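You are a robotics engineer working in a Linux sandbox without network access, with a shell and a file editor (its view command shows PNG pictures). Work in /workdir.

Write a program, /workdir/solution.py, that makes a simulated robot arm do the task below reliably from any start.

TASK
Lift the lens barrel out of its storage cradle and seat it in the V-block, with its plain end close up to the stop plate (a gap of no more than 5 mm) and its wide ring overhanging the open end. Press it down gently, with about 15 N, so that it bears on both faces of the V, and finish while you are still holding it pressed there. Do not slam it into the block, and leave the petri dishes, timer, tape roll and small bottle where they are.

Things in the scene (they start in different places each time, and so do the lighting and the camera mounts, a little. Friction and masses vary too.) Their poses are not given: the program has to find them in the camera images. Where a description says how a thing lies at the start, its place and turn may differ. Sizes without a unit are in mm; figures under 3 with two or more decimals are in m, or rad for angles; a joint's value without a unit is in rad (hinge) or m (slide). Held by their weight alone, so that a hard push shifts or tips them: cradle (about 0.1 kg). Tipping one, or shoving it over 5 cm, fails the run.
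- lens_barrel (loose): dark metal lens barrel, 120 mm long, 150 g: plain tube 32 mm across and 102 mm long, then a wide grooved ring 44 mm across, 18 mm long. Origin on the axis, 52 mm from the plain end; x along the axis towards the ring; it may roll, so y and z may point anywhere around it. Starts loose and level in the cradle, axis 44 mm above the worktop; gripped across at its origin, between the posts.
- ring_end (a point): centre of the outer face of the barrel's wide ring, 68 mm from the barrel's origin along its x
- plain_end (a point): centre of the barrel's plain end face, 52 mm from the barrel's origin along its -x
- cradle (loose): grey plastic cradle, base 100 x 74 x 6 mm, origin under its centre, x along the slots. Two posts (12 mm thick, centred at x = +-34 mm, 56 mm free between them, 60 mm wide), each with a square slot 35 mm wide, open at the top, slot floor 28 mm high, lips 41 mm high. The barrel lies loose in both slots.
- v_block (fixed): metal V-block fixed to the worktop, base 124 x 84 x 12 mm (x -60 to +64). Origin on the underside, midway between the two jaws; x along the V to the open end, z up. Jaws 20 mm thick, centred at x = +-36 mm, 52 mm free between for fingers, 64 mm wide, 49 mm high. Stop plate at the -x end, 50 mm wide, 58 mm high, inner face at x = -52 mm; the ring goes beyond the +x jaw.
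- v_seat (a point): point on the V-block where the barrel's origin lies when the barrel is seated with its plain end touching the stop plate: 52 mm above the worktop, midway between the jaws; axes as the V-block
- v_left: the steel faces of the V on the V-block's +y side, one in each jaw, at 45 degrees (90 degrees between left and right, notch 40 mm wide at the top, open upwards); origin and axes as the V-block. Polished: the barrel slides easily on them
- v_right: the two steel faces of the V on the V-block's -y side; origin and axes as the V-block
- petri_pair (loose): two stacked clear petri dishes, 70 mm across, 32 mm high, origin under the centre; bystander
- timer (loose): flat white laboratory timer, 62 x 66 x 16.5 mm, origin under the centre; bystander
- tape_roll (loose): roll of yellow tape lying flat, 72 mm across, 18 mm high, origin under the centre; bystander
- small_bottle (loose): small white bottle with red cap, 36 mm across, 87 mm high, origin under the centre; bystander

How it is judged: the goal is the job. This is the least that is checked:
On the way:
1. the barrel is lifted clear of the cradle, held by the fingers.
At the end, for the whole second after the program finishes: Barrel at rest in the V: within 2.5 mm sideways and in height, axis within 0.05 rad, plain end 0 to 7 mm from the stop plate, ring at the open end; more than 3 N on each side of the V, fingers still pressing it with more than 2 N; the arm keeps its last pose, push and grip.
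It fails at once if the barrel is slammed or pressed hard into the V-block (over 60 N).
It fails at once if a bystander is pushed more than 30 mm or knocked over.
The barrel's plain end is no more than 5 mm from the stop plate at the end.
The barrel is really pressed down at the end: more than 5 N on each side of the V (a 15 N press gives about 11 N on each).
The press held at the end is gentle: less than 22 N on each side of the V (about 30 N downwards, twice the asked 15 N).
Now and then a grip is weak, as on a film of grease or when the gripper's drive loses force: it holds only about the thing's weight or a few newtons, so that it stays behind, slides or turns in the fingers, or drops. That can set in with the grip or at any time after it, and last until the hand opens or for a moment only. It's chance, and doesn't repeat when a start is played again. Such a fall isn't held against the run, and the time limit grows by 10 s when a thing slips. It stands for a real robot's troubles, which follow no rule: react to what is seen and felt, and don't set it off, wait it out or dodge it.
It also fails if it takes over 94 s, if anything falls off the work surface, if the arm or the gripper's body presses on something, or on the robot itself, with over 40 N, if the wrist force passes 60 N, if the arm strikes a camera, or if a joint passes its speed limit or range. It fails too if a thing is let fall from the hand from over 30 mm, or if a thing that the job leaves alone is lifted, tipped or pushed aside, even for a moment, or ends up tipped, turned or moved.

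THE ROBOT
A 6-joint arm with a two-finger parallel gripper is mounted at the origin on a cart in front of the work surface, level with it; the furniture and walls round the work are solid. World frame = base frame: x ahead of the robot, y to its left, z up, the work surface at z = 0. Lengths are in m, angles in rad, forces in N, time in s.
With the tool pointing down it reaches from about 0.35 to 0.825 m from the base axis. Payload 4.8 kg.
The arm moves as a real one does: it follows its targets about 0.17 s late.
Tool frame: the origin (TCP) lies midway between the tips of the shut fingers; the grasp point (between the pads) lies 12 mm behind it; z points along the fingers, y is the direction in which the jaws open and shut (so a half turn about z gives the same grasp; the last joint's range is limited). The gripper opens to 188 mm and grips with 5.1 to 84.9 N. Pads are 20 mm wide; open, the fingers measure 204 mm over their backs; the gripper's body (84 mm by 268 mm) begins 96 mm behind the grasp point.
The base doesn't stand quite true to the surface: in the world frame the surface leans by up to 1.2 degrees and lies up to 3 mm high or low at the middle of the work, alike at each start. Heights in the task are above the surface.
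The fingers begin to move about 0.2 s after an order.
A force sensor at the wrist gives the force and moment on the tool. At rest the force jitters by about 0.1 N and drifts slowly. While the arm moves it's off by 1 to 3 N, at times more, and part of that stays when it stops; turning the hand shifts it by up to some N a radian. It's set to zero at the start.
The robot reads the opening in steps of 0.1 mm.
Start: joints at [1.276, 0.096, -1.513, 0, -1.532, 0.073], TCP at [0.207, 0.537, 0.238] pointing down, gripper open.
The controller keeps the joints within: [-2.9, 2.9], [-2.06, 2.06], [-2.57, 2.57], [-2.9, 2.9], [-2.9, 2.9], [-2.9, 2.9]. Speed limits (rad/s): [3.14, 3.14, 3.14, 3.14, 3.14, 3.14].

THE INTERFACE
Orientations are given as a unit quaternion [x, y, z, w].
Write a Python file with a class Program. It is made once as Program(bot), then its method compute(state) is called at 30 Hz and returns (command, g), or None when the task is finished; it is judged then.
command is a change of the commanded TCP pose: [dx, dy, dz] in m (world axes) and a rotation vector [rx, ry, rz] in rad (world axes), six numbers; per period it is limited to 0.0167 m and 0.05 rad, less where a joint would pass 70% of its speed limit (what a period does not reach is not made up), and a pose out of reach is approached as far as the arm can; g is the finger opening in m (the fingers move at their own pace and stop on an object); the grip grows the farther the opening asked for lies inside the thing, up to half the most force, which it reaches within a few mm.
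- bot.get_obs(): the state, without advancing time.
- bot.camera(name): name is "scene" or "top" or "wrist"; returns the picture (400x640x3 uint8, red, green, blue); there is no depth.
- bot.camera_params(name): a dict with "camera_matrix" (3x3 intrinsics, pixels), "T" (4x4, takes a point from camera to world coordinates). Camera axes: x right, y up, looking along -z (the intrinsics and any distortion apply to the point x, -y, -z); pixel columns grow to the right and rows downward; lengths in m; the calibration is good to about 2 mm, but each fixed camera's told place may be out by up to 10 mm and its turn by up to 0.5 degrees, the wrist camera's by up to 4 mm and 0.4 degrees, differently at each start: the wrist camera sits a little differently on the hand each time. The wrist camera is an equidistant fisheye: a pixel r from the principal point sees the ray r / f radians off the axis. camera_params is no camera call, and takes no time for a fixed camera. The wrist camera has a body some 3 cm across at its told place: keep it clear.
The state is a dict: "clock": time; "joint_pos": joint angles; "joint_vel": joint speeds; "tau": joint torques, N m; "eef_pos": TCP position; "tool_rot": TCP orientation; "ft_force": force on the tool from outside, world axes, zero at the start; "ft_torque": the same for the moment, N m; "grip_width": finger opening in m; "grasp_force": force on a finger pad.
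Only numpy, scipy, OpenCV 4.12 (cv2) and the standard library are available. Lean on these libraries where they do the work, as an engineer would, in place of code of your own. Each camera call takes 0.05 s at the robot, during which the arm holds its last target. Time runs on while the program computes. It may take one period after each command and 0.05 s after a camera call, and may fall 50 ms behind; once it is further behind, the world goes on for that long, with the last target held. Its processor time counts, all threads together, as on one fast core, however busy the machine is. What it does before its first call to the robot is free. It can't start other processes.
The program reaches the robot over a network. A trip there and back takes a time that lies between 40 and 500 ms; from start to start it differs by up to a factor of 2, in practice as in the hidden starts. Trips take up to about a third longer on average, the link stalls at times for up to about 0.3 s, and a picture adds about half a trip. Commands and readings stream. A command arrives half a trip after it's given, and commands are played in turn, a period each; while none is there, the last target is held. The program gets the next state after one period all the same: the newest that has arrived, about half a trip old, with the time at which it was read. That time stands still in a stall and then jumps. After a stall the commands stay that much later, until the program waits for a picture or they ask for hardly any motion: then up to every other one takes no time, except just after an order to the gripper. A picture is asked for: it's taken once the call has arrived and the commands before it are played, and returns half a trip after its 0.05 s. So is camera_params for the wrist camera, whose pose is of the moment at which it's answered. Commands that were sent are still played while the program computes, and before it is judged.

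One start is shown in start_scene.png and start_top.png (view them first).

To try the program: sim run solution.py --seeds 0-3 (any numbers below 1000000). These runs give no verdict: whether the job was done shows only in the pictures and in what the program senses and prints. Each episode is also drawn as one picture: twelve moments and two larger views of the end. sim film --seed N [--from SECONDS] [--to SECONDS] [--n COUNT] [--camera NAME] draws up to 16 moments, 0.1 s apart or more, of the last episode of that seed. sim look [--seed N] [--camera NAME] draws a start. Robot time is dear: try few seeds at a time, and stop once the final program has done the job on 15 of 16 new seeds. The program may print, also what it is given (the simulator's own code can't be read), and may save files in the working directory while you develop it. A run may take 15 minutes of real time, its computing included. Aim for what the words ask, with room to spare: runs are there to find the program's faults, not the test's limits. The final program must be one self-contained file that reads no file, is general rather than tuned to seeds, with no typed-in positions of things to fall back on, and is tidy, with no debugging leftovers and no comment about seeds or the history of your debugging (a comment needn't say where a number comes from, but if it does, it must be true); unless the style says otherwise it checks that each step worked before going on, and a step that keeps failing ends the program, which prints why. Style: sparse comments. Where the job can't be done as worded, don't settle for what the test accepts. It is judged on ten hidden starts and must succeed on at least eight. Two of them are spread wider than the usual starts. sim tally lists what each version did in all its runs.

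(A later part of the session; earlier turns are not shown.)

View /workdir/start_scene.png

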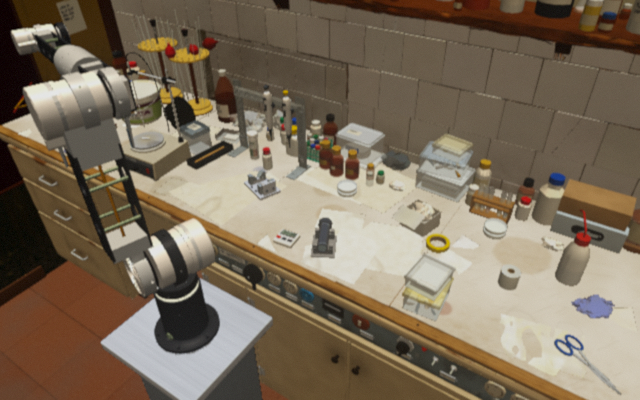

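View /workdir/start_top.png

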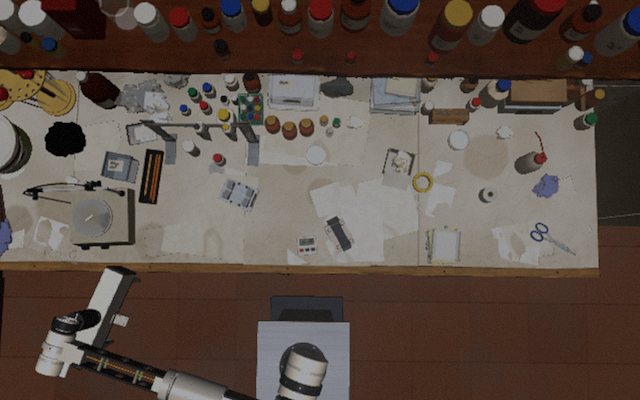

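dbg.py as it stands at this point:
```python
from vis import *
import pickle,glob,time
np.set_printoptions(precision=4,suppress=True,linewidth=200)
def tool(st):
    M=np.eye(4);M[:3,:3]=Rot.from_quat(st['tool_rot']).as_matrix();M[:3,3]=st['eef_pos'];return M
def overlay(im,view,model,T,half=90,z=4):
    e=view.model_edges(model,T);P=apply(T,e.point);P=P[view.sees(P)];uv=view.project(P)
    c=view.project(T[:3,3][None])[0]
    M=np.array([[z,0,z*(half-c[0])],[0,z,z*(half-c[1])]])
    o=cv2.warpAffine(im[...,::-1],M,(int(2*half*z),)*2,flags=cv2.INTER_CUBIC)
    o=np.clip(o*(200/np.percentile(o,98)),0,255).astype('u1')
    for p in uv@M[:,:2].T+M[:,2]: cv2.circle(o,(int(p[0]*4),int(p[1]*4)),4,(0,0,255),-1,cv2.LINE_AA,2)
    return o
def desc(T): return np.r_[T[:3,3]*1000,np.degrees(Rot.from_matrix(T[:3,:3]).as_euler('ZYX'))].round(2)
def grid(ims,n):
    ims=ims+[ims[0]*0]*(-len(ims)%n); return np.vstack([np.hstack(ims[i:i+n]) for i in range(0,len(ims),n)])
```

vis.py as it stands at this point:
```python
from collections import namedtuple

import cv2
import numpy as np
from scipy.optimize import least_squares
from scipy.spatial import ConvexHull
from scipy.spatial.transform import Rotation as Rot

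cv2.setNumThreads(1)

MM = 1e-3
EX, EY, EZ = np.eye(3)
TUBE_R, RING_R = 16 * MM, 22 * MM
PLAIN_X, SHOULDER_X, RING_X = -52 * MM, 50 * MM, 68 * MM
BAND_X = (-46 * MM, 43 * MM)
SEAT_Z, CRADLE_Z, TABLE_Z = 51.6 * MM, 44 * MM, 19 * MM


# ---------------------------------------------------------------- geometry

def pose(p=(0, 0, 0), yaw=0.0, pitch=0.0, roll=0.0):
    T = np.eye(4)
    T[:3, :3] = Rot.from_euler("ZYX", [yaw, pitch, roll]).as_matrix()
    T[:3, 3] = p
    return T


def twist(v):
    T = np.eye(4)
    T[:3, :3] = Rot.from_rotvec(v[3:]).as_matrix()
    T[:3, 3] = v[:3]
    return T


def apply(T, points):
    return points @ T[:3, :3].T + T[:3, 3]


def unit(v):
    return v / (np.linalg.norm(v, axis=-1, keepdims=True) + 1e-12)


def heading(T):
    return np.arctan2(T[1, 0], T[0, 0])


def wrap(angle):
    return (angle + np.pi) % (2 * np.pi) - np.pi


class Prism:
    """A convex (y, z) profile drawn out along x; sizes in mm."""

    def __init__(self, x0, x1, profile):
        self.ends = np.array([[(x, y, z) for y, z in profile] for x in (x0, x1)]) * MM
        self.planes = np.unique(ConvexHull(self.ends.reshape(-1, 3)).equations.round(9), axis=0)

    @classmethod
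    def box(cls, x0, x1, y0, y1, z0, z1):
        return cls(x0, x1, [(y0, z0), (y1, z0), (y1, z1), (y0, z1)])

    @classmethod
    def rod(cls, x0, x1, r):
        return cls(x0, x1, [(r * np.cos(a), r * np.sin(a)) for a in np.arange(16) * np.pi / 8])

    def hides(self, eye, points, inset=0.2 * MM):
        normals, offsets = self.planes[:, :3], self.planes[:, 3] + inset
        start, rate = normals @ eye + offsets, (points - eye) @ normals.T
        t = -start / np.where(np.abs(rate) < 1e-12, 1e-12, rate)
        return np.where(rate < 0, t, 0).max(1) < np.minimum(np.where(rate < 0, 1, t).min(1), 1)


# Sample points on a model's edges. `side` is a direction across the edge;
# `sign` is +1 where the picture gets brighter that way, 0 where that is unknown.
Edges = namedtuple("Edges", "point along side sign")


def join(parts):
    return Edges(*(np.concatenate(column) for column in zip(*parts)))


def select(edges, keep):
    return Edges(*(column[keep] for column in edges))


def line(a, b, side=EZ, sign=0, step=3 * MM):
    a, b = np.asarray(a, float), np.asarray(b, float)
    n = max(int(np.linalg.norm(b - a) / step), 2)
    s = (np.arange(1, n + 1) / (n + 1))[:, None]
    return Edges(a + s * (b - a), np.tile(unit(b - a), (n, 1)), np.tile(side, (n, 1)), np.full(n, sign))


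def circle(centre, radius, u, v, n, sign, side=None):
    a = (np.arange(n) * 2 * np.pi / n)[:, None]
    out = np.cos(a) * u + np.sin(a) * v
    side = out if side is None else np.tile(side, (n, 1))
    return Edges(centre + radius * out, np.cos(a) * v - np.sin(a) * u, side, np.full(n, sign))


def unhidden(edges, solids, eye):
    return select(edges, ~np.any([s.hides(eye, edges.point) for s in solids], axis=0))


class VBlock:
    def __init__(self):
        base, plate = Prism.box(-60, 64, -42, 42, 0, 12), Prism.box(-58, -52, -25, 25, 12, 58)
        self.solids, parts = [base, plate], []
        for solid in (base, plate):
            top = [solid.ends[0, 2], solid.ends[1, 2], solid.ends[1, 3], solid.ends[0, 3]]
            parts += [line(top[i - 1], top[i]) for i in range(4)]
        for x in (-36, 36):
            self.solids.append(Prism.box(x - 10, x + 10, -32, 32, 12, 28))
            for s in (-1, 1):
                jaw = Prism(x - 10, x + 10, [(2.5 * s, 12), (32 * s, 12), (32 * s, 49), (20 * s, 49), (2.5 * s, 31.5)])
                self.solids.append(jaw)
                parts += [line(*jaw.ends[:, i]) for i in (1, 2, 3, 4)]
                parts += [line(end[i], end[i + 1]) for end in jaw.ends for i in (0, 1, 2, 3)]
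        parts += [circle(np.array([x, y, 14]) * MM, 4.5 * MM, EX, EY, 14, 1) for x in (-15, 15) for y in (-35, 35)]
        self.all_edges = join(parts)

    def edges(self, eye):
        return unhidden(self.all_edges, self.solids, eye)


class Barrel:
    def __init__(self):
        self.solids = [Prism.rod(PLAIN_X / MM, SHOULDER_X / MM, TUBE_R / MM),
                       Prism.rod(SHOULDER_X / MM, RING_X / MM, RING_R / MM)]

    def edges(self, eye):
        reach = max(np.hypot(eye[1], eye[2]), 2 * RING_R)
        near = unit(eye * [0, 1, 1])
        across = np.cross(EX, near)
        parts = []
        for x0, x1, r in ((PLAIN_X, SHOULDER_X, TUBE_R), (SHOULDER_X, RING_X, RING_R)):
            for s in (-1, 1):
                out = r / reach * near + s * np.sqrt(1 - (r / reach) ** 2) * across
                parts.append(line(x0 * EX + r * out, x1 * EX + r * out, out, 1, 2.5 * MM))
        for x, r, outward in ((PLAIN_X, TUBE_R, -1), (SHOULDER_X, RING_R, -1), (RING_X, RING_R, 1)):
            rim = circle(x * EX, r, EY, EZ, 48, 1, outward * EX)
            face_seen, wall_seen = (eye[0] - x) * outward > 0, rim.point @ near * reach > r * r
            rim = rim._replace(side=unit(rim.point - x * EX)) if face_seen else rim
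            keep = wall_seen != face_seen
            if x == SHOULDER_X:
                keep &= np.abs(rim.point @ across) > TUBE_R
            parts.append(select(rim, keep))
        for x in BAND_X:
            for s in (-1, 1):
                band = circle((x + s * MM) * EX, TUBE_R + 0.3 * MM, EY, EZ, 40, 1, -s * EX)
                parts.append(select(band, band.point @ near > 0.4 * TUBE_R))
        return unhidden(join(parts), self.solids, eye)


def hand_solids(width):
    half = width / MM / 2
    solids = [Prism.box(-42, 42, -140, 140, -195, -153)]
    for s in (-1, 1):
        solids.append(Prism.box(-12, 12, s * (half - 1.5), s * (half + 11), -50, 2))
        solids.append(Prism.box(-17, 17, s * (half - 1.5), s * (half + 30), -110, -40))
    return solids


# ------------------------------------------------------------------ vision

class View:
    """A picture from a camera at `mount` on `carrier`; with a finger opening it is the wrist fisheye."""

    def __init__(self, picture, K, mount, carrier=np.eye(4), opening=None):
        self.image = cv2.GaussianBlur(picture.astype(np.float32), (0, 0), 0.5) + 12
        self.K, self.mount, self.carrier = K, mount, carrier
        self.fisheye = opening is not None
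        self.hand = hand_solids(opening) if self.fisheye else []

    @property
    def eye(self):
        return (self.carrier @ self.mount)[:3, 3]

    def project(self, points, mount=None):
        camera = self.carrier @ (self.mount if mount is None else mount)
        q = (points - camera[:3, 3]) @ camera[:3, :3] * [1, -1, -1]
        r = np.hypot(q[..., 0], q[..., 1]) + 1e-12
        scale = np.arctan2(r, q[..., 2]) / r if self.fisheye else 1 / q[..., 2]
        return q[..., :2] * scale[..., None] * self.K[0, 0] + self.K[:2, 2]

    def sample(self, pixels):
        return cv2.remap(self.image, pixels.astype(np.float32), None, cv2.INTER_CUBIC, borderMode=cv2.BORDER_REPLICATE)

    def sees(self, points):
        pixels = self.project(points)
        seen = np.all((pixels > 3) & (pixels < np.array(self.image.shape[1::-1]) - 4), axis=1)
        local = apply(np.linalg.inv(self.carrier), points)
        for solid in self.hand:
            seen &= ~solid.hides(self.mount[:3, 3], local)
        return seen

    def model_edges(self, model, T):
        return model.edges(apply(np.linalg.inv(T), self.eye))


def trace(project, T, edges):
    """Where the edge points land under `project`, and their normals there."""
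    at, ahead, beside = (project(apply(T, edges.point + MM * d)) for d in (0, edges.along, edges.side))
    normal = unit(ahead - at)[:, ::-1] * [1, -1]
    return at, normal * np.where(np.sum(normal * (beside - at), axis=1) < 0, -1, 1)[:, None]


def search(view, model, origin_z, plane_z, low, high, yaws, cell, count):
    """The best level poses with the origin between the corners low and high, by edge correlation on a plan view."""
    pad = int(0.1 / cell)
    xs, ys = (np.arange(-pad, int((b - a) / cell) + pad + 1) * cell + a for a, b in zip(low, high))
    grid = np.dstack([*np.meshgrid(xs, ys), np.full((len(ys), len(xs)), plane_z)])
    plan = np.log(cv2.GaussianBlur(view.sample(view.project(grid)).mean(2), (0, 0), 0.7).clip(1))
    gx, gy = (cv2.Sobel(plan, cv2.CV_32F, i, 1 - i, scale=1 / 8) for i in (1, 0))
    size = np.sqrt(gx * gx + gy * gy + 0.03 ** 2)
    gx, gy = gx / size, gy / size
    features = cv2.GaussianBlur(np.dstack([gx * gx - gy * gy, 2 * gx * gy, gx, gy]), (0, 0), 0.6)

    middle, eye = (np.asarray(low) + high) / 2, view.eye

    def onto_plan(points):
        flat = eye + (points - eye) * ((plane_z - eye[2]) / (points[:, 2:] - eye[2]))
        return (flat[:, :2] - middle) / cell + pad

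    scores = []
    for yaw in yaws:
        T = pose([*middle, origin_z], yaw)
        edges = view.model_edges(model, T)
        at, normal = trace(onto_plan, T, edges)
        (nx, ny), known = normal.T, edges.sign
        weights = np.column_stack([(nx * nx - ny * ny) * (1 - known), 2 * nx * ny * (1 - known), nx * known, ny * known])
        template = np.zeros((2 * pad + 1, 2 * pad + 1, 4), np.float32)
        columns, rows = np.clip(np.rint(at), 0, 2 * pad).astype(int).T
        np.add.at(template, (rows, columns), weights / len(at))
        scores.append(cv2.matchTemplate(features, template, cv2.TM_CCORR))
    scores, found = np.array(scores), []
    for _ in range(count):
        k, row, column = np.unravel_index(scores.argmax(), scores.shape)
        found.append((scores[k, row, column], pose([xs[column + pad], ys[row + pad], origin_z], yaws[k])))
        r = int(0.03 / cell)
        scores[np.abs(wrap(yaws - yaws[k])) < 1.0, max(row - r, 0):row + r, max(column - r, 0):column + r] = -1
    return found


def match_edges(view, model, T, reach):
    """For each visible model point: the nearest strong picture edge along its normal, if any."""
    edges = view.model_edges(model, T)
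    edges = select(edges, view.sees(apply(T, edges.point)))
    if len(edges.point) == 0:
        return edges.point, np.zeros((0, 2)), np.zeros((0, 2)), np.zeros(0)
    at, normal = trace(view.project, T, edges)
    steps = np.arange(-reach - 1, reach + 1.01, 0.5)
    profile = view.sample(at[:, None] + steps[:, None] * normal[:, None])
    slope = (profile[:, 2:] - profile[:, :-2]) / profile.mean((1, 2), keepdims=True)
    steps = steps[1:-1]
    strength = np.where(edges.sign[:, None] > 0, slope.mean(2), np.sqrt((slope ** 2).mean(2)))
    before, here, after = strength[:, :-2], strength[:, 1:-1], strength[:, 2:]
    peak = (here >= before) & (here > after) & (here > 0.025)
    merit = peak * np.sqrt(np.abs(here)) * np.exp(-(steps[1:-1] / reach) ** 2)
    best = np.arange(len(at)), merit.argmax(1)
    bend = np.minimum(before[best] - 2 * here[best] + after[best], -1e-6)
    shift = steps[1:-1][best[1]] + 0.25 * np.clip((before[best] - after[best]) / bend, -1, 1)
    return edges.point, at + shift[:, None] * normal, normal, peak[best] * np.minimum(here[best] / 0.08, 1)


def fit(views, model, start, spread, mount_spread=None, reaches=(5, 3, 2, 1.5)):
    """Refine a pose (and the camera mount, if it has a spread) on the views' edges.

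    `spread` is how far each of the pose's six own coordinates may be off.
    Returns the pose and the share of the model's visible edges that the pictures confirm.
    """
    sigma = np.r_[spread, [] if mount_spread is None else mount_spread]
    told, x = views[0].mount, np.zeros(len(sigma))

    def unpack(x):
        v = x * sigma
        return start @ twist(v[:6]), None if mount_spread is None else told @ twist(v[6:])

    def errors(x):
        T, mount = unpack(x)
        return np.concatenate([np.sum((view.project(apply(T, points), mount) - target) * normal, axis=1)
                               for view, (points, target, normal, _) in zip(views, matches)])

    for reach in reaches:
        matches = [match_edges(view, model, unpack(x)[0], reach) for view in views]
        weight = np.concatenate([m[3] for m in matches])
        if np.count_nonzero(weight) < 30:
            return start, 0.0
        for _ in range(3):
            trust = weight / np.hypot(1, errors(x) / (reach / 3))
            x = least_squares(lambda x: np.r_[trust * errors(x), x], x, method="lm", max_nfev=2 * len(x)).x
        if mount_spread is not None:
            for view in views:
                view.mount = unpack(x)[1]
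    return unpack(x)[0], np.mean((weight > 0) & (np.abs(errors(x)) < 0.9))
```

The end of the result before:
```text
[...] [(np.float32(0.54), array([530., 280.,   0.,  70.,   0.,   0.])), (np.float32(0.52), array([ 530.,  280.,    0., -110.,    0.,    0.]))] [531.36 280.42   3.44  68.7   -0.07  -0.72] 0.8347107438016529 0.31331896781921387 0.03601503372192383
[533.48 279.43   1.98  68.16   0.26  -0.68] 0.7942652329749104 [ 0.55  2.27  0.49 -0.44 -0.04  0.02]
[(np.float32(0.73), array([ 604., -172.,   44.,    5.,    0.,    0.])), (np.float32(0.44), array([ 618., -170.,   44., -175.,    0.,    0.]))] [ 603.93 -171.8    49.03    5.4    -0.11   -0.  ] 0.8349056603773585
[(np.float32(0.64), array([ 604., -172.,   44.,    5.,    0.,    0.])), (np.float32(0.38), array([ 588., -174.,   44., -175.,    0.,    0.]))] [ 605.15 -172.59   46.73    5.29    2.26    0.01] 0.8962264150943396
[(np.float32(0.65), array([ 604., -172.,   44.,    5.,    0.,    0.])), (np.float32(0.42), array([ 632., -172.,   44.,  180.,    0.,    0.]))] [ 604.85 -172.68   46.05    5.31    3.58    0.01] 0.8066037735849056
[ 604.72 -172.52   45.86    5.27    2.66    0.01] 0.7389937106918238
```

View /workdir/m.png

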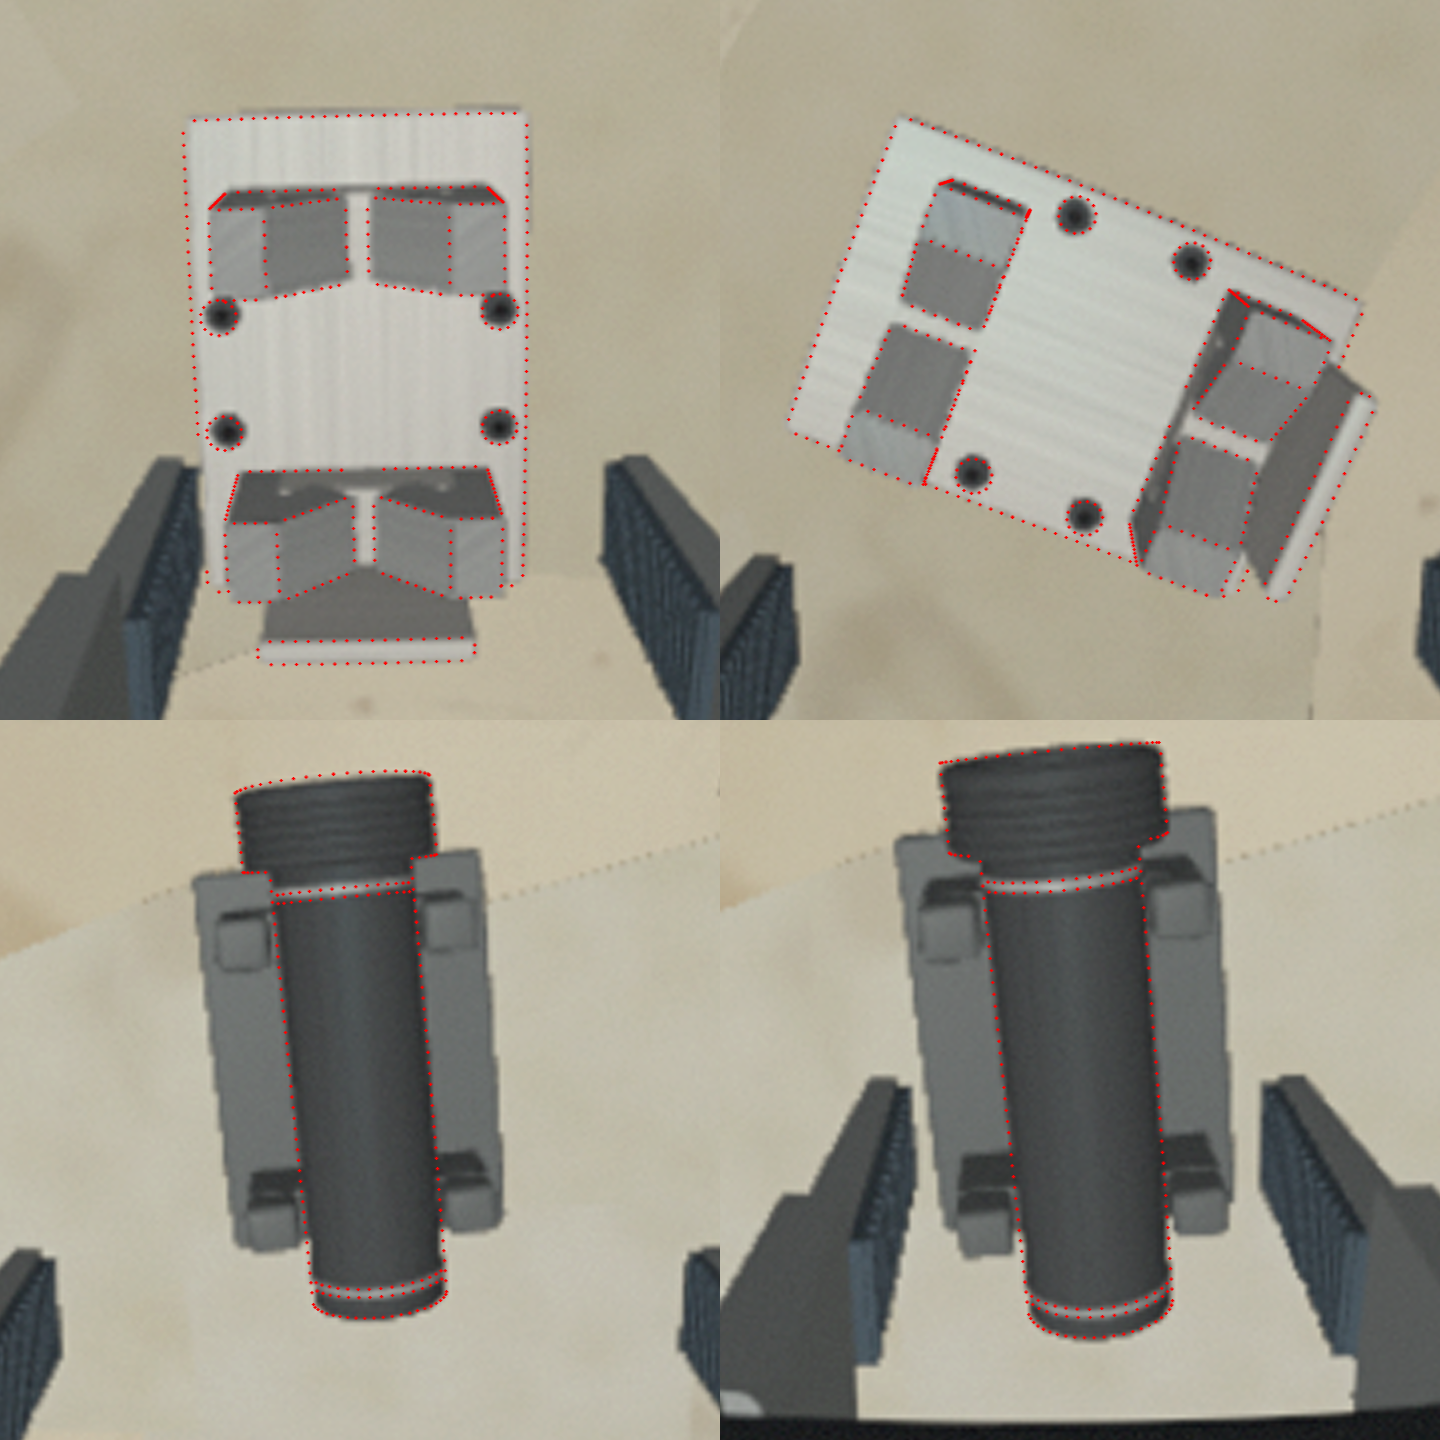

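```bash
cd /workdir; cat > t2.py <<'E'
from dbg import *
o=pickle.load(open(sorted(glob.glob('d/p*'))[0],'rb'));p=o['top'][1]
V,B=VBlock(),Barrel();ims=[]
for s in range(36):
    im=cv2.imread(f'tops/{s}.png')[...,::-1];v=View(im,p['camera_matrix'],p['T']);t=time.time()
    a=search(v,V,0,.025,(.36,-.5),(.8,.5),np.radians(np.arange(0,360,7.5)),.003,4)
    b=search(v,B,.044,.044,(.36,-.5),(.8,.5),np.radians(np.arange(0,360,7.5)),.003,3)
    f=lambda a:' '.join('%.2f(%d %d %d)'%(q,*desc(T)[[0,1,3]]) for q,T in a)
    print(s,f(a),'|',f(b),round(time.time()-t,2))
E
OMP_NUM_THREADS=1 python3 t2.py
```

```text
0 0.42(540 280 67) 0.41(540 280 -112) 0.30(600 -182 -82) 0.28(600 -182 97) | 0.66(609 -173 7) 0.58(627 -170 -172) 0.45(747 472 0) 1.32
1 0.37(438 286 -67) 0.34(438 286 112) 0.32(597 -191 -67) 0.30(597 -191 112) | 0.67(603 -179 22) 0.61(618 -173 -157) 0.43(780 214 180) 1.27
2 0.34(522 220 75) 0.33(522 220 -105) 0.26(636 -134 67) 0.26(633 -134 -112) | 0.66(639 -146 -22) 0.59(651 -149 157) 0.43(744 487 7) 1.34
3 0.38(615 97 -75) 0.38(618 97 105) 0.27(522 -110 -82) 0.26(741 -314 75) | 0.66(531 -98 15) 0.59(546 -95 -165) 0.44(747 478 7) 1.34
4 0.33(417 217 97) 0.33(417 217 -82) 0.29(462 -215 -67) 0.28(462 -215 112) | 0.66(468 -206 22) 0.59(483 -200 -157) 0.48(786 232 37) 1.34
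5 0.41(630 211 -97) 0.39(630 208 82) 0.25(435 -470 172) 0.24(432 -470 -7) | 0.71(474 -284 -37) 0.60(486 -293 142) 0.43(798 217 30) 1.34
6 0.34(504 307 82) 0.34(504 307 -97) 0.30(573 -191 -75) 0.28(573 -191 105) | 0.66(579 -179 15) 0.61(597 -176 -165) 0.40(564 -182 -165) 1.34
7 0.33(435 364 75) 0.31(435 364 -105) 0.31(567 -230 -82) 0.28(567 -227 97) | 0.69(579 -218 7) 0.61(594 -218 -172) 0.44(732 403 -127) 1.34
8 0.35(498 328 105) 0.34(498 328 -75) 0.26(516 -311 -112) 0.24(732 -299 75) | 0.69(531 -302 -22) 0.60(543 -308 157) 0.48(798 229 30) 1.35
9 0.32(642 85 105) 0.31(642 85 -75) 0.28(486 -218 -67) 0.28(489 -215 112) | 0.68(486 -209 22) 0.59(504 -203 -157) 0.46(789 334 30) 1.33
10 0.36(516 184 75) 0.36(519 184 -105) 0.30(480 -311 -97) 0.28(480 -308 82) | 0.67(492 -302 -7) 0.58(507 -302 172) 0.40(747 223 7) 1.34
11 0.35(525 148 67) 0.34(525 148 -112) 0.26(705 -326 -105) 0.26(567 -182 -37) | 0.63(573 -188 -30) 0.55(585 -191 142) 0.49(795 211 30) 1.32
12 0.31(537 -152 -67) 0.30(540 -149 112) 0.29(525 343 75) 0.29(525 346 -105) | 0.67(534 -143 22) 0.59(552 -137 -157) 0.40(768 196 172) 1.34
13 0.33(639 211 -97) 0.32(639 211 82) 0.25(438 -353 0) 0.22(753 -317 75) | 0.70(525 -158 -45) 0.57(537 -170 142) 0.42(759 484 7) 1.32
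14 0.37(471 139 105) 0.36(471 139 -75) 0.29(483 -164 -90) 0.27(483 -164 90) | 0.66(495 -152 -7) 0.57(513 -155 172) 0.51(795 223 37) 1.29
15 0.32(600 232 -82) 0.32(600 232 97) 0.25(450 -188 -67) 0.24(450 -188 112) | 0.67(456 -179 22) 0.59(471 -173 -157) 0.40(747 481 7) 1.23
16 0.42(579 175 82) 0.38(579 175 -97) 0.25(438 -476 172) 0.24(435 -476 -7) | 0.70(639 -167 52) 0.59(651 -152 -127) 0.41(726 367 -135) 1.32
17 0.37(582 133 82) 0.36(582 133 -97) 0.31(453 -197 -75) 0.28(453 -197 105) | 0.68(459 -185 15) 0.59(477 -182 -165) 0.39(792 499 45) 1.27
18 0.36(573 163 67) 0.34(573 166 -112) 0.30(501 -245 -82) 0.28(501 -245 97) | 0.66(507 -233 7) 0.57(525 -230 -165) 0.44(744 469 0) 1.28
19 0.30(510 349 67) 0.30(585 -185 -75) 0.29(510 349 -112) 0.27(585 -185 105) | 0.68(591 -173 15) 0.61(606 -170 -165) 0.44(798 223 30) 1.29
20 0.32(582 154 -90) 0.31(582 157 90) 0.28(567 -191 -45) 0.26(567 -191 135) | 0.58(558 -185 37) 0.57(570 -176 -135) 0.48(765 220 -172) 1.27
21 0.38(474 280 -112) 0.38(474 280 67) 0.26(399 -452 172) 0.26(399 -452 -7) | 0.70(540 -173 -37) 0.60(552 -182 142) 0.46(798 223 30) 1.3
22 0.25(396 -341 0) 0.25(564 -86 -52) 0.25(492 91 -82) 0.25(561 -86 127) | 0.67(555 -77 37) 0.60(570 -68 -142) 0.47(798 208 30) 1.26
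23 0.37(627 241 67) 0.36(627 241 -112) 0.25(498 -188 67) 0.23(414 -314 0) | 0.67(489 -230 -22) 0.58(504 -236 157) 0.45(771 499 0) 1.28
24 0.32(612 127 -90) 0.30(612 127 90) 0.25(741 -323 75) 0.23(435 -485 -7) | 0.69(477 -278 -45) 0.59(486 -287 135) 0.41(726 358 45) 1.27
25 0.39(456 196 82) 0.37(456 196 -97) 0.26(537 -341 -97) 0.26(555 -326 -7) | 0.63(546 -335 -7) 0.59(564 -338 172) 0.42(762 208 7) 1.3
26 0.36(582 265 -82) 0.35(582 265 97) 0.24(408 -335 0) 0.23(525 -62 -105) | 0.69(534 -74 -15) 0.60(546 -77 165) 0.42(741 487 0) 1.29
27 0.38(603 199 67) 0.37(606 199 -112) 0.25(435 -449 172) 0.25(432 -446 -7) | 0.67(564 -320 -7) 0.60(579 -323 172) 0.43(783 205 172) 1.3
28 0.34(453 -302 -75) 0.33(666 292 67) 0.32(666 292 -112) 0.32(450 -302 105) | 0.69(459 -290 15) 0.61(474 -287 -165) 0.45(798 238 30) 1.29
29 0.30(459 109 82) 0.29(459 109 -97) 0.24(399 -344 0) 0.24(711 -311 75) | 0.66(489 -143 -7) 0.58(507 -146 172) 0.47(798 214 30) 1.29
30 0.29(438 127 97) 0.27(438 127 -82) 0.24(435 -473 172) 0.24(420 -341 0) | 0.69(522 -212 -37) 0.61(534 -221 142) 0.41(780 184 172) 1.28
31 0.33(600 211 90) 0.30(603 211 -90) 0.27(420 -329 0) 0.26(573 -197 -90) | 0.66(588 -188 0) 0.61(606 -188 180) 0.45(783 364 22) 1.28
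32 0.29(441 328 97) 0.27(441 328 -82) 0.26(414 -329 0) 0.24(426 -461 180) | 0.69(507 -119 45) 0.59(519 -107 -127) 0.44(744 496 0) 1.29
33 0.36(588 277 -97) 0.36(588 277 82) 0.30(525 -194 -75) 0.28(525 -194 105) | 0.63(528 -182 15) 0.55(543 -179 -157) 0.47(789 208 30) 1.28
34 0.33(417 256 97) 0.33(417 256 -82) 0.30(495 -212 -67) 0.29(495 -212 112) | 0.65(501 -203 22) 0.61(516 -197 -157) 0.42(777 205 180) 1.28
35 0.32(417 172 -67) 0.31(417 172 112) 0.30(561 -266 -82) 0.28(561 -266 97) | 0.67(570 -254 7) 0.61(588 -254 -172) 0.41(750 490 7) 1.24
```

```bash
cd /workdir; python3 - <<'E'
s=open('vis.py').read()
s=s.replace("""        (nx, ny), known = normal.T, edges.sign
        weights = np.column_stack([(nx * nx - ny * ny) * (1 - known), 2 * nx * ny * (1 - known), nx * known, ny * known])
""","""        nx, ny = normal.T
        signed, plain = (kind / max(kind.sum(), 1) for kind in (edges.sign, 1 - edges.sign))
        weights = np.column_stack([(nx * nx - ny * ny) * plain, 2 * nx * ny * plain, nx * signed, ny * signed])
""").replace("weights / len(at))","weights)")
open('vis.py','w').write(s)
E
sed -i 's/^    b=search.*/    b=[]/' t2.py; OMP_NUM_THREADS=1 python3 t2.py
```

```text
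0 1.14(540 280 67) 1.12(540 280 -112) 0.65(732 -344 -15) 0.64(732 -344 165) |  0.68
1 1.05(441 283 -67) 1.03(441 283 112) 0.64(600 -188 -67) 0.63(600 -188 112) |  0.67
2 1.04(522 220 75) 1.03(522 220 -105) 0.64(525 214 -15) 0.63(525 214 165) |  0.64
3 1.08(618 97 -67) 1.07(618 97 112) 0.65(741 -320 90) 0.62(741 -320 -90) |  0.65
4 1.06(417 217 97) 1.06(417 217 -82) 0.66(786 262 165) 0.64(786 262 -15) |  0.65
5 1.10(630 211 -97) 1.08(630 211 82) 0.63(741 -320 -15) 0.62(741 -320 165) |  0.64
6 1.03(504 307 82) 1.03(507 307 -97) 0.64(747 -323 -15) 0.63(747 -323 165) |  0.64
7 0.95(435 364 75) 0.95(438 364 -97) 0.61(570 -227 -82) 0.60(762 -305 -15) |  0.64
8 1.09(498 328 105) 1.07(498 328 -75) 0.63(741 -314 -15) 0.62(741 -314 165) |  0.65
9 0.97(642 85 105) 0.96(642 85 -75) 0.65(741 -341 -15) 0.64(489 -215 -67) |  0.65
10 1.10(519 184 -105) 1.10(519 184 75) 0.60(522 178 -15) 0.60(705 -266 -15) |  0.67
11 1.06(525 148 67) 1.05(525 148 -112) 0.72(525 142 -22) 0.71(570 -173 52) |  0.66
12 1.00(525 343 75) 0.99(525 343 -105) 0.68(525 340 165) 0.68(525 340 -15) |  0.67
13 1.01(639 211 -97) 1.01(639 211 82) 0.61(765 -335 -15) 0.60(765 -335 165) |  0.67
14 1.06(474 139 105) 1.05(474 139 -75) 0.66(723 -317 90) 0.65(735 -326 -15) |  0.67
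15 1.08(600 232 -82) 1.08(600 232 97) 0.65(747 -335 -15) 0.63(747 -335 165) |  0.66
16 1.18(579 175 82) 1.13(579 175 -97) 0.67(702 -299 -15) 0.66(732 -305 165) |  0.68
17 1.06(582 136 -97) 1.05(582 136 82) 0.64(762 -329 -15) 0.63(762 -329 165) |  0.67
18 1.01(576 163 67) 0.98(576 163 -112) 0.64(741 -332 -15) 0.64(534 -236 -75) |  0.67
19 0.91(510 349 67) 0.90(510 349 -112) 0.61(696 -284 -15) 0.60(744 -314 -15) |  0.66
20 0.97(582 154 -90) 0.96(582 157 90) 0.72(564 -191 -52) 0.71(564 -191 127) |  0.64
21 1.07(474 280 67) 1.07(474 280 -112) 0.65(714 -314 -15) 0.63(714 -314 165) |  0.64
22 0.97(492 91 -82) 0.95(492 91 97) 0.65(798 235 165) 0.62(798 235 -15) |  0.65
23 0.97(627 241 67) 0.95(630 241 -112) 0.61(600 229 157) 0.61(726 -296 -97) |  0.67
24 1.00(612 130 90) 0.99(612 130 -90) 0.66(741 -332 90) 0.65(753 -341 -15) |  0.66
25 1.15(459 196 82) 1.13(459 196 -97) 0.63(729 -302 90) 0.62(696 -281 -15) |  0.63
26 1.04(582 265 -82) 1.04(582 265 97) 0.63(735 -320 -15) 0.61(735 -320 165) |  0.64
27 1.09(606 199 67) 1.08(606 199 -112) 0.71(702 -278 -15) 0.67(702 -278 165) |  0.64
28 1.03(669 292 67) 1.03(669 292 -112) 0.65(483 -290 -75) 0.64(702 -272 -15) |  0.67
29 0.93(462 112 -97) 0.91(462 112 82) 0.61(711 -320 90) 0.60(459 106 -7) |  0.68
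30 0.91(438 127 97) 0.88(438 127 -82) 0.63(735 -326 -97) 0.63(735 -326 82) |  0.66
31 0.96(600 211 90) 0.93(603 211 -90) 0.66(606 205 0) 0.63(606 205 180) |  0.66
32 0.88(441 328 105) 0.88(441 328 -75) 0.62(735 -314 -15) 0.62(498 -110 135) |  0.68
33 0.96(588 277 82) 0.96(588 277 -97) 0.69(672 -305 -15) 0.64(675 -305 165) |  0.67
34 1.04(420 256 97) 1.03(420 256 -82) 0.70(420 250 7) 0.65(420 250 -172) |  0.64
35 0.94(417 172 -67) 0.93(417 172 112) 0.63(723 -314 82) 0.62(723 -314 -97) |  0.63
```

```bash
cd /workdir; python3 - <<'E'
s=open('vis.py').read()
s=s.replace("Prism.box(-42, 42, -140, 140, -195, -153)","Prism.box(-42, 42, -140, 140, 153, 195)").replace("-50, 2))","-2, 50))").replace("-110, -40))","40, 150))")
open('vis.py','w').write(s)
E
cat > exp.py <<'E'

import pickle
np.set_printoptions(precision=3,suppress=True,linewidth=200)
def desc(T): return np.r_[T[:3,3]*1000,np.degrees(Rot.from_matrix(T[:3,:3]).as_euler('ZYX'))].round(2)
FLIP=pose(roll=np.pi)
TURN=np.radians(np.arange(0,360,7.5))
def coords(T):
    c=np.r_[T[:3,3],Rot.from_matrix(T[:3,:3]).as_euler('ZYX')]; az=np.arctan2(c[1],c[0]); c[3]=az+wrap(c[3]-az); return c
class Program:
    def __init__(s,bot):
        s.bot=bot;s.V,s.B=VBlock(),Barrel();s.gen=s.run();s.g=0.07;s.log=[];s.shots=[];s.target=None
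    def compute(s,st):
        s.st=st
        if s.target is None: s.target=s.hand()
        s.log.append((dict(st),s.target.copy(),s.g))
        try: return next(s.gen),s.g
        except StopIteration:
            pickle.dump((s.log,s.shots),open('d/e%d.pkl'%(s.block[0,3]*1e3),'wb')); return None
    def hand(s):
        T=np.eye(4);T[:3,:3]=Rot.from_quat(s.st['tool_rot']).as_matrix();T[:3,3]=s.st['eef_pos'];return T@FLIP
    def step(s,T):
        c=np.r_[T[:3,3]-s.target[:3,3],Rot.from_matrix(T[:3,:3]@s.target[:3,:3].T).as_rotvec()];s.target=T;return c
    def move(s,T,v=0.25):
        a,b=coords(s.target),coords(T)
        n=int(30*max(np.linalg.norm((b-a)[:3])/v*1.57,np.linalg.norm((b-a)[3:])/1.3*1.57,0.3))
        for i in range(1,n+1):
            c=a+(b-a)*(.5-.5*np.cos(np.pi*i/n)); yield s.step(pose(c[:3],*c[3:]))
    def wait(s,n):
        for _ in range(n): yield np.zeros(6)
    def look(s):
        yield from s.wait(16)
        im=s.bot.camera('wrist');s.st=s.bot.get_obs()
        print('look',s.st['clock'],np.abs(s.st['joint_vel']).max(),desc(np.linalg.inv(s.target)@s.hand()))
        s.shots.append((im,s.K,s.mount,s.hand(),s.st['grip_width']))
        return View(*s.shots[-1])
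    def sync(s,tag=''):
        yield from s.wait(12)
        s.bot.camera_params('wrist');s.st=s.bot.get_obs();F=[]
        for _ in range(5):
            F.append(np.r_[s.st['ft_force'],s.st['ft_torque']]);yield np.zeros(6)
        F=np.mean(F,0);R=s.block[:3,:3];I=np.linalg.inv(s.block);w=F-s.zero
        print(tag,round(s.st['clock'],1),'cmd',desc(I@s.target),'act',desc(I@s.hand()),'F',w[:3]@R,'M',w[3:]@R,round(s.st['grip_width'],4),round(s.st['grasp_force'],1))
        s.w=np.r_[w[:3]@R,w[3:]@R]
        return F
    def run(s):
        p=s.bot.camera_params('wrist');s.K=p['camera_matrix'];s.mount=np.linalg.inv(s.hand())@p['T'];told=s.mount
        p=s.bot.camera_params('top');top=View(s.bot.camera('top'),p['camera_matrix'],p['T'])
        v=search(top,s.V,0,.025,(.36,-.5),(.8,.5),TURN[:24],.003,1)[0][1]
        b=search(top,s.B,.044,.044,(.36,-.5),(.8,.5),TURN,.003,1)[0][1]
        yield from s.move(v@pose((-.035,0,.11)),.35);v1=yield from s.look();s.target=s.hand()
        c=search(v1,s.V,0,.025,v[:2,3]-.04,v[:2,3]+.04,heading(v)+np.radians(np.r_[-15:16:3,165:196:3]),.002,2)
        c=[fit([v1],s.V,T,[.01,.01,.01,.02,.02,.1]) for _,T in c];print([(desc(T),q) for T,q in c]);v=max(c,key=lambda c:c[1])[0]
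        yield from s.move(v@pose((0,0,.11),-np.pi/2)@pose((-.05,0,0)));v2=yield from s.look()
        v,q=fit([v1,v2],s.V,v,[.01,.01,.01,.02,.02,.1],[.0025]*3+[.004]*3,(8,5,3,2,1.5));s.mount=v1.mount;s.block=v;print(desc(v),q,desc(np.linalg.inv(told)@s.mount))
        yield from s.move(b@pose((-.035,0,.06)));v3=yield from s.look()
        c=search(v3,s.B,.044,.044,b[:2,3]-.04,b[:2,3]+.04,TURN,.002,1)
        b,q=fit([v3],s.B,c[0][1],[.01,.01,.01,1e-6,.01,.1]);print(desc(b),q)
        G=pose(b[:3,3]-.014*EZ,heading(b))
        yield from s.move(G@pose((0,0,.06)));yield from s.move(G,.12)
        s.zero=np.zeros(6);s.zero=yield from s.sync('at');v4=yield from s.look()
        s.g=.024;yield from s.wait(20);yield from s.sync('closed');v4=yield from s.look()
        yield from s.move(G@pose((0,0,.07)),.12);v5=yield from s.look();yield from s.sync('up')
        H,q=fit([v5],s.B,s.hand()@pose((0,0,.014)),[.01,.01,.01,1e-6,.1,.1]);print('inhand',desc(np.linalg.inv(s.hand())@H),q)
        S=v@pose((0.004,0,SEAT_Z-.014))
        yield from s.move(S@pose((0,0,.06)));v6=yield from s.look()
        H,q=fit([v6],s.B,s.hand()@pose((0,0,.014)),[.01,.01,.01,1e-6,.1,.1]);print('inhand',desc(np.linalg.inv(s.hand())@H),q)
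        yield from s.move(S@pose((0,0,.005)),.08);s.zero=yield from s.sync('above')
        while s.st['ft_force'][2]-s.zero[2]<2 and s.hand()[2,3]>S[2,3]-.006: yield s.step(s.target@pose((0,0,-.0015/30)))
        print('touch',desc(np.linalg.inv(v)@s.hand()));yield from s.sync('c')
        for i in range(8):
            if s.w[2]>16:break
            yield from s.move(s.target@pose((0,0,-.0003)));yield from s.sync('z')
        yield from s.wait(40);yield from s.sync('hold')
        for d in (.0003,-.0003,-.0003,.0003):
            yield from s.move(s.target@pose((0,d,0)));yield from s.sync('y')
        for d in (.005,-.005,-.005,.005):
            yield from s.move(s.target@pose(pitch=d));yield from s.sync('p')
        yield from s.look()
        yield from s.move(s.target@pose((0,0,.003)));s.zero=yield from s.sync('up')
        while (s.st['ft_force']-s.zero[:3])@v[:3,0]<2 and (np.linalg.inv(v)@s.hand())[0,3]>-.005: yield s.step(s.target@pose((-.0015/30,0,0)))
        print('stop',desc(np.linalg.inv(v)@s.hand()));yield from s.sync('x');yield from s.look()
E
cat vis.py exp.py > e1.py; sim run e1.py --seeds 1-2
```

```text
seed 1: ran (61.47 s, 1.46 s of it while the program computed)
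  peaks (forces smoothed over 0.04 s; joint_speed as a share of its limit): {'wrist_N': 21.24, 'joint_speed': 0.43}
  printed:
    look 4.4333 0.0009797729207956397 [-0.63  0.89  3.29  0.29 -0.08 -0.27]
    [(array([412.14, 259.41,   2.22, 111.12,  -0.22,  -0.15]), np.float64(0.922566371681416)), (array([412.26, 259.35,   2.01, -68.9 ,   0.21,   0.23]), np.float64(0.7521008403361344))]
    look 7.6417 0.0035755038070268527 [-0.03  0.08 -0.19 -0.14 -0.03  0.02]
    [415.3  262.3    2.58 111.17  -0.06  -0.78] 0.9037837837837838 [ 2.89  1.78  0.41 -0.03 -0.17 -0.07]
    look 11.7917 0.0014001044603891607 [-0.    0.14 -0.14 -0.04 -0.03  0.02]
    [ 569.68 -203.35   48.48   19.8     0.65   -0.02] 0.7877358490566038
    at 14.0 cmd [-489.94   23.76   32.77  -91.37    0.78   -0.08] act [-489.92   23.71   32.81  -91.42    0.74   -0.08] F [ 0.357  0.125 -0.214] M [ 0.006  0.004 -0.001] 0.07 0.0
    look 15.1167 0.0023579944788266354 [-0.07  0.12 -0.16 -0.04 -0.02  0.02]
    closed 16.7 cmd [-489.94   23.76   32.77  -91.37    0.78   -0.08] act [-489.8    23.8    32.63  -91.42    0.75   -0.07] F [0.109 0.188 0.125] M [ 0.01  -0.026 -0.004] 0.0313 42.4
    look 17.8167 0.001976072806856329 [-0.08  0.13 -0.16 -0.05 -0.02  0.02]
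    look 19.8333 0.0016510694218079078 [-0.04  0.24 -0.24 -0.05 -0.02  0.03]
    up 20.8 cmd [-489.86   22.81  102.76  -91.37    0.78   -0.08] act [-489.82   22.93  102.63  -91.41    0.77   -0.09] F [-0.469  0.08  -1.281] M [ 0.008  0.002 -0.001] 0.0313 42.4
    inhand [-0.65 -0.44 10.93  0.22  1.99  0.  ] 0.7325581395348837
    look 24.975 0.001670229823542668 [-0.06  0.09 -0.13 -0.06 -0.01  0.02]
    inhand [-0.67 -0.65 11.92  0.18  2.4   0.  ] 0.7100591715976331
    above 27.1 cmd [ 4.  -0.  42.6 -0.   0.  -0. ] act [ 4.23  0.11 42.49 -0.04 -0.03  0.01] F [-0.217 -0.537 -0.892] M [ 0.023 -0.002 -0.004] 0.0313 42.4
    touch [ 4.27  0.15 39.02 -0.18 -0.02  0.03]
    c 31.0 cmd [ 4.    0.   38.15 -0.    0.   -0.  ] act [ 4.28  0.23 38.51 -0.05 -0.01  0.04] F [ 1.377 -0.063  6.593] M [ 0.067 -0.043 -0.07 ] 0.0313 42.4
    z 32.2 cmd [ 4.    0.   37.85 -0.    0.   -0.  ] act [ 4.28  0.25 38.5  -0.05 -0.01  0.04] F [1.338 0.059 6.597] M [ 0.065 -0.041 -0.073] 0.0313 42.4
    z 33.4 cmd [ 4.    0.   37.55 -0.    0.   -0.  ] act [ 4.29  0.23 38.52 -0.05 -0.01  0.04] F [1.313 0.119 6.627] M [ 0.066 -0.038 -0.068] 0.0313 42.4
    z 34.6 cmd [ 4.    0.   37.25 -0.    0.   -0.  ] act [ 4.3   0.22 38.43 -0.06 -0.    0.06] F [1.403 0.125 9.922] M [ 0.072 -0.057 -0.114] 0.0313 42.4
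    z 35.8 cmd [ 4.    0.   36.95 -0.    0.   -0.  ] act [ 4.29  0.22 38.43 -0.06 -0.    0.06] F [1.393 0.114 9.963] M [ 0.078 -0.055 -0.124] 0.0313 42.4
    z 37.1 cmd [ 4.    0.   36.65 -0.    0.   -0.  ] act [ 4.29  0.2  38.44 -0.06 -0.    0.06] F [ 1.268  0.493 10.262] M [ 0.153 -0.034 -0.118] 0.0313 42.4
    z 38.4 cmd [ 4.    0.   36.35 -0.    0.   -0.  ] act [ 4.3   0.2  38.4  -0.06  0.01  0.08] F [ 1.119  1.496 14.38 ] M [ 0.386 -0.001 -0.131] 0.0313 42.4
    z 39.7 cmd [ 4.    0.   36.05 -0.    0.   -0.  ] act [ 4.29  0.21 38.39 -0.06  0.01  0.08] F [ 1.055  1.513 14.381] M [ 0.384  0.008 -0.131] 0.0313 42.4
    z 41.0 cmd [ 4.    0.   35.75 -0.    0.   -0.  ] act [ 4.29  0.2  38.38 -0.06  0.01  0.08] F [ 1.025  2.16  14.988] M [ 0.534  0.036 -0.13 ] 0.0313 42.4
    hold 43.2 cmd [ 4.    0.   35.75 -0.    0.   -0.  ] act [ 4.3   0.18 38.4  -0.06  0.01  0.07] F [ 1.044  2.187 14.945] M [ 0.533  0.036 -0.13 ] 0.0313 42.4
    y 44.5 cmd [ 4.    0.3  35.75 -0.    0.   -0.  ] act [ 4.29  0.21 38.36 -0.05  0.01  0.07] F [ 1.026  1.978 17.775] M [ 0.49   0.022 -0.143] 0.0313 42.4
    y 45.7 cmd [ 4.    0.   35.75 -0.    0.   -0.  ] act [ 4.29  0.2  38.35 -0.05  0.01  0.07] F [ 0.981  1.921 17.765] M [ 0.49   0.021 -0.142] 0.0313 42.4
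    y 47.0 cmd [ 4.   -0.3  35.75 -0.    0.   -0.  ] act [ 4.32  0.2  38.3  -0.02  0.03  0.08] F [ 0.611  2.91  21.768] M [ 0.703  0.098 -0.095] 0.0313 42.5
    y 48.2 cmd [ 4.    0.   35.75 -0.    0.   -0.  ] act [ 4.32  0.19 38.31 -0.02  0.03  0.08] F [ 0.589  2.923 21.724] M [ 0.709  0.098 -0.094] 0.0313 42.5
    p 49.5 cmd [ 4.    0.   35.75 -0.    0.29 -0.  ] act [ 4.29  0.2  38.31 -0.06  0.2   0.05] F [ 0.373  3.14  20.128] M [ 0.772  0.083 -0.061] 0.0313 42.4
    p 50.7 cmd [ 4.    0.   35.75 -0.    0.   -0.  ] act [ 4.31  0.21 38.31  0.07  0.17  0.06] F [-0.249  2.987 20.579] M [ 0.717  0.232 -0.218] 0.0313 42.5
    p 52.0 cmd [ 4.    0.   35.75 -0.   -0.29 -0.  ] act [ 4.36  0.2  38.28  0.12 -0.11  0.1 ] F [ 0.632  2.534 22.758] M [ 0.593  0.059 -0.118] 0.0313 42.5
    p 53.3 cmd [ 4.    0.   35.75 -0.    0.   -0.  ] act [ 4.34  0.21 38.27  0.02 -0.04  0.09] F [ 0.603  2.656 22.002] M [0.61  0.075 0.003] 0.0313 42.4
    look 54.35 0.0013451949591366387 [ 0.34  0.2   2.52  0.02 -0.04  0.1 ]
    up 55.6 cmd [ 4.    0.   38.75 -0.    0.   -0.  ] act [ 4.34  0.23 38.27  0.02 -0.04  0.1 ] F [ 1.092  0.522 20.058] M [ 0.12  -0.02   0.004] 0.0313 42.4
    stop [ 4.31  0.23 38.27  0.13 -0.07  0.11]
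    x 58.9 cmd [ 0.45  0.   38.75 -0.    0.   -0.  ] act [ 4.27  0.22 38.27  0.15 -0.11  0.11] F [4.108 0.927 0.645] M [ 0.247 -0.907 -0.181] 0.0313 42.5
    look 59.975 0.0015663222437860462 [ 3.82  0.22 -0.48  0.15 -0.11  0.11]
seed 2: ran (63.13 s, 1.45 s of it while the program computed)
  peaks (forces smoothed over 0.04 s; joint_speed as a share of its limit): {'wrist_N': 30.82, 'joint_speed': 0.44}
  printed:
    look 5.0333 0.0012028686704308304 [-1.15  0.19  3.19  0.29 -0.07 -0.29]
    [(array([507.21, 210.1 ,   3.35,  71.74,  -0.08,  -1.05]), np.float64(0.8820960698689956)), (array([ 507.21,  210.19,    3.75, -108.26,    0.15,    0.96]), np.float64(0.7010526315789474))]
    look 8.0583 0.015038927299827025 [-0.09  0.23 -0.01 -0.13 -0.03  0.05]
    [507.68 212.15   3.16  71.83  -0.    -1.76] 0.8977035490605428 [-0.68  2.21  0.52 -0.01 -0.01 -0.03]
    look 11.675 0.002588674498222087 [-0.19  0.44 -0.07 -0.03 -0.02  0.06]
    [ 610.87 -161.84   44.44  -21.36    0.14    0.  ] 0.7952380952380952
    at 13.9 cmd [-323.16 -215.4    20.68  -93.2     1.76   -0.1 ] act [-323.08 -215.41   20.75  -93.25    1.71   -0.06] F [-0.35  -0.022 -0.187] M [-0.002  0.022  0.005] 0.07 0.0
    look 15.0167 0.002812888364730654 [-0.08  0.   -0.06 -0.06 -0.03  0.03]
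    closed 16.7 cmd [-323.16 -215.4    20.68  -93.2     1.76   -0.1 ] act [-323.15 -215.32   20.63  -93.25    1.73   -0.07] F [0.278 0.066 0.026] M [-0.006  0.001 -0.009] 0.0313 42.4
    look 17.775 0.00186878364091656 [-0.08  0.02 -0.04 -0.05 -0.03  0.03]
    look 19.7417 0.0009698550376793953 [-0.15  0.06 -0.13 -0.05 -0.02  0.04]
    up 20.6 cmd [-323.16 -217.55   90.65  -93.2     1.76   -0.1 ] act [-323.29 -217.48   90.62  -93.24    1.72   -0.09] F [ 0.126  0.33  -1.441] M [ 0.004 -0.016 -0.009] 0.0313 42.4
    inhand [ 0.67  0.21 14.91 -0.11  2.04 -0.  ] 0.7888198757763976
    look 24.1833 0.003253773296405565 [-0.3  -0.14 -0.09 -0.05 -0.    0.02]
    inhand [ 0.64 -0.02 14.08 -0.11  1.88 -0.  ] 0.754601226993865
    above 26.1 cmd [ 4.   0.  42.6  0.   0.   0. ] act [ 4.17  0.16 42.6  -0.07 -0.05  0.05] F [ 0.175 -0.204 -0.864] M [ 0.051 -0.009 -0.006] 0.0313 42.4
    touch [ 3.92 -0.34 34.62 -0.27 -0.04  0.01]
    c 33.1 cmd [ 4.   0.  33.6  0.   0.   0. ] act [ 3.9  -0.35 34.57 -0.22 -0.02  0.02] F [0.208 0.523 7.359] M [ 0.042  0.006 -0.069] 0.0313 42.4
    z 34.2 cmd [ 4.   0.  33.3  0.   0.   0. ] act [ 3.89 -0.33 34.56 -0.22 -0.02  0.02] F [0.243 0.543 7.4  ] M [ 0.042  0.01  -0.07 ] 0.0313 42.4
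    z 35.4 cmd [ 4.  0. 33.  0.  0.  0.] act [ 3.92 -0.35 34.59 -0.22 -0.02  0.02] F [0.237 0.579 7.303] M [ 0.044  0.009 -0.069] 0.0313 42.4
    z 36.7 cmd [ 4.   0.  32.7  0.   0.   0. ] act [ 3.9  -0.33 34.53 -0.22 -0.    0.03] F [ 0.414  0.73  10.605] M [ 0.086 -0.038 -0.068] 0.0313 42.4
    z 37.9 cmd [ 4.   0.  32.4  0.   0.   0. ] act [ 3.91 -0.35 34.55 -0.22 -0.    0.03] F [ 0.255  0.923 10.842] M [ 0.129  0.007 -0.063] 0.0313 42.4
    z 39.1 cmd [ 4.   0.  32.1  0.   0.   0. ] act [ 3.92 -0.35 34.55 -0.22 -0.01  0.03] F [-0.036  1.138 11.184] M [ 0.205  0.069 -0.072] 0.0313 42.4
    z 40.4 cmd [ 4.   0.  31.8  0.   0.   0. ] act [ 3.9  -0.34 34.48 -0.21  0.01  0.04] F [-0.713  2.041 14.877] M [ 0.382  0.211 -0.075] 0.0313 42.4
    z 41.6 cmd [ 4.   0.  31.5  0.   0.   0. ] act [ 3.87 -0.34 34.48 -0.21  0.02  0.04] F [-0.658  1.984 14.855] M [ 0.379  0.214 -0.071] 0.0313 42.4
    z 42.8 cmd [ 4.   0.  31.2  0.   0.   0. ] act [ 3.9  -0.34 34.47 -0.21  0.01  0.04] F [-1.022  2.397 15.317] M [ 0.452  0.284 -0.076] 0.0313 42.4
    hold 45.1 cmd [ 4.   0.  31.2  0.   0.   0. ] act [ 3.89 -0.34 34.46 -0.22  0.01  0.04] F [-1.006  2.408 15.265] M [ 0.457  0.279 -0.081] 0.0313 42.4
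    y 46.3 cmd [ 4.   0.3 31.2  0.   0.   0. ] act [ 3.88 -0.33 34.43 -0.21  0.01  0.03] F [-1.01   2.385 17.461] M [ 0.453  0.28  -0.086] 0.0313 42.4
    y 47.6 cmd [ 4.   0.  31.2  0.   0.   0. ] act [ 3.91 -0.35 34.47 -0.21  0.01  0.03] F [-1.     2.348 17.422] M [ 0.45   0.285 -0.079] 0.0313 42.4
    y 48.7 cmd [ 4.  -0.3 31.2  0.   0.   0. ] act [ 3.92 -0.34 34.42 -0.2   0.02  0.03] F [-1.569  2.934 20.706] M [ 0.598  0.42  -0.097] 0.0313 42.4
    y 49.9 cmd [ 4.   0.  31.2  0.   0.   0. ] act [ 3.9  -0.35 34.43 -0.2   0.02  0.03] F [-1.607  2.922 20.673] M [ 0.6    0.425 -0.096] 0.0313 42.4
    p 51.2 cmd [ 4.    0.   31.2   0.    0.29  0.  ] act [ 3.84 -0.35 34.34 -0.26  0.11  0.05] F [-1.003  5.022 27.723] M [ 1.092  0.294 -0.015] 0.0313 42.4
    p 52.4 cmd [ 4.   0.  31.2  0.   0.   0. ] act [ 3.86 -0.35 34.35 -0.18  0.11  0.05] F [-0.908  5.004 27.815] M [ 1.091  0.301 -0.121] 0.0312 42.4
    p 53.6 cmd [ 4.    0.   31.2   0.   -0.29  0.  ] act [ 3.95 -0.31 34.29 -0.01  0.07  0.06] F [-3.507  4.452 31.137] M [ 1.027  0.882 -0.165] 0.0312 42.4
    p 54.9 cmd [ 4.   0.  31.2  0.   0.  -0. ] act [ 3.95 -0.33 34.3  -0.09  0.07  0.05] F [-3.469  4.484 31.071] M [ 1.047  0.864 -0.059] 0.0312 42.4
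    look 55.8583 0.0014855162732503881 [-0.05 -0.32  3.08 -0.09  0.07  0.05]
    up 57.2 cmd [ 4.   0.  34.2  0.   0.   0. ] act [ 3.9  -0.31 34.32 -0.09  0.07  0.06] F [-0.718  1.295 25.416] M [ 0.333  0.241 -0.067] 0.0313 42.4
    stop [ 3.96 -0.37 34.44 -0.06 -0.1  -0.03]
    x 60.6 cmd [ 0.3 -0.  34.2  0.   0.   0. ] act [ 3.96 -0.37 34.42 -0.04 -0.17 -0.07] F [ 2.965  0.763 -9.065] M [ 0.091 -0.652 -0.073] 0.0313 42.4
    look 61.6833 0.002080595329604331 [ 3.66 -0.38  0.22 -0.04 -0.17 -0.07]
seed 1 drawn, picture: /workdir/pics/film_5_1.png
seed 2 drawn, picture: /workdir/pics/film_5_2.png
2 run
```

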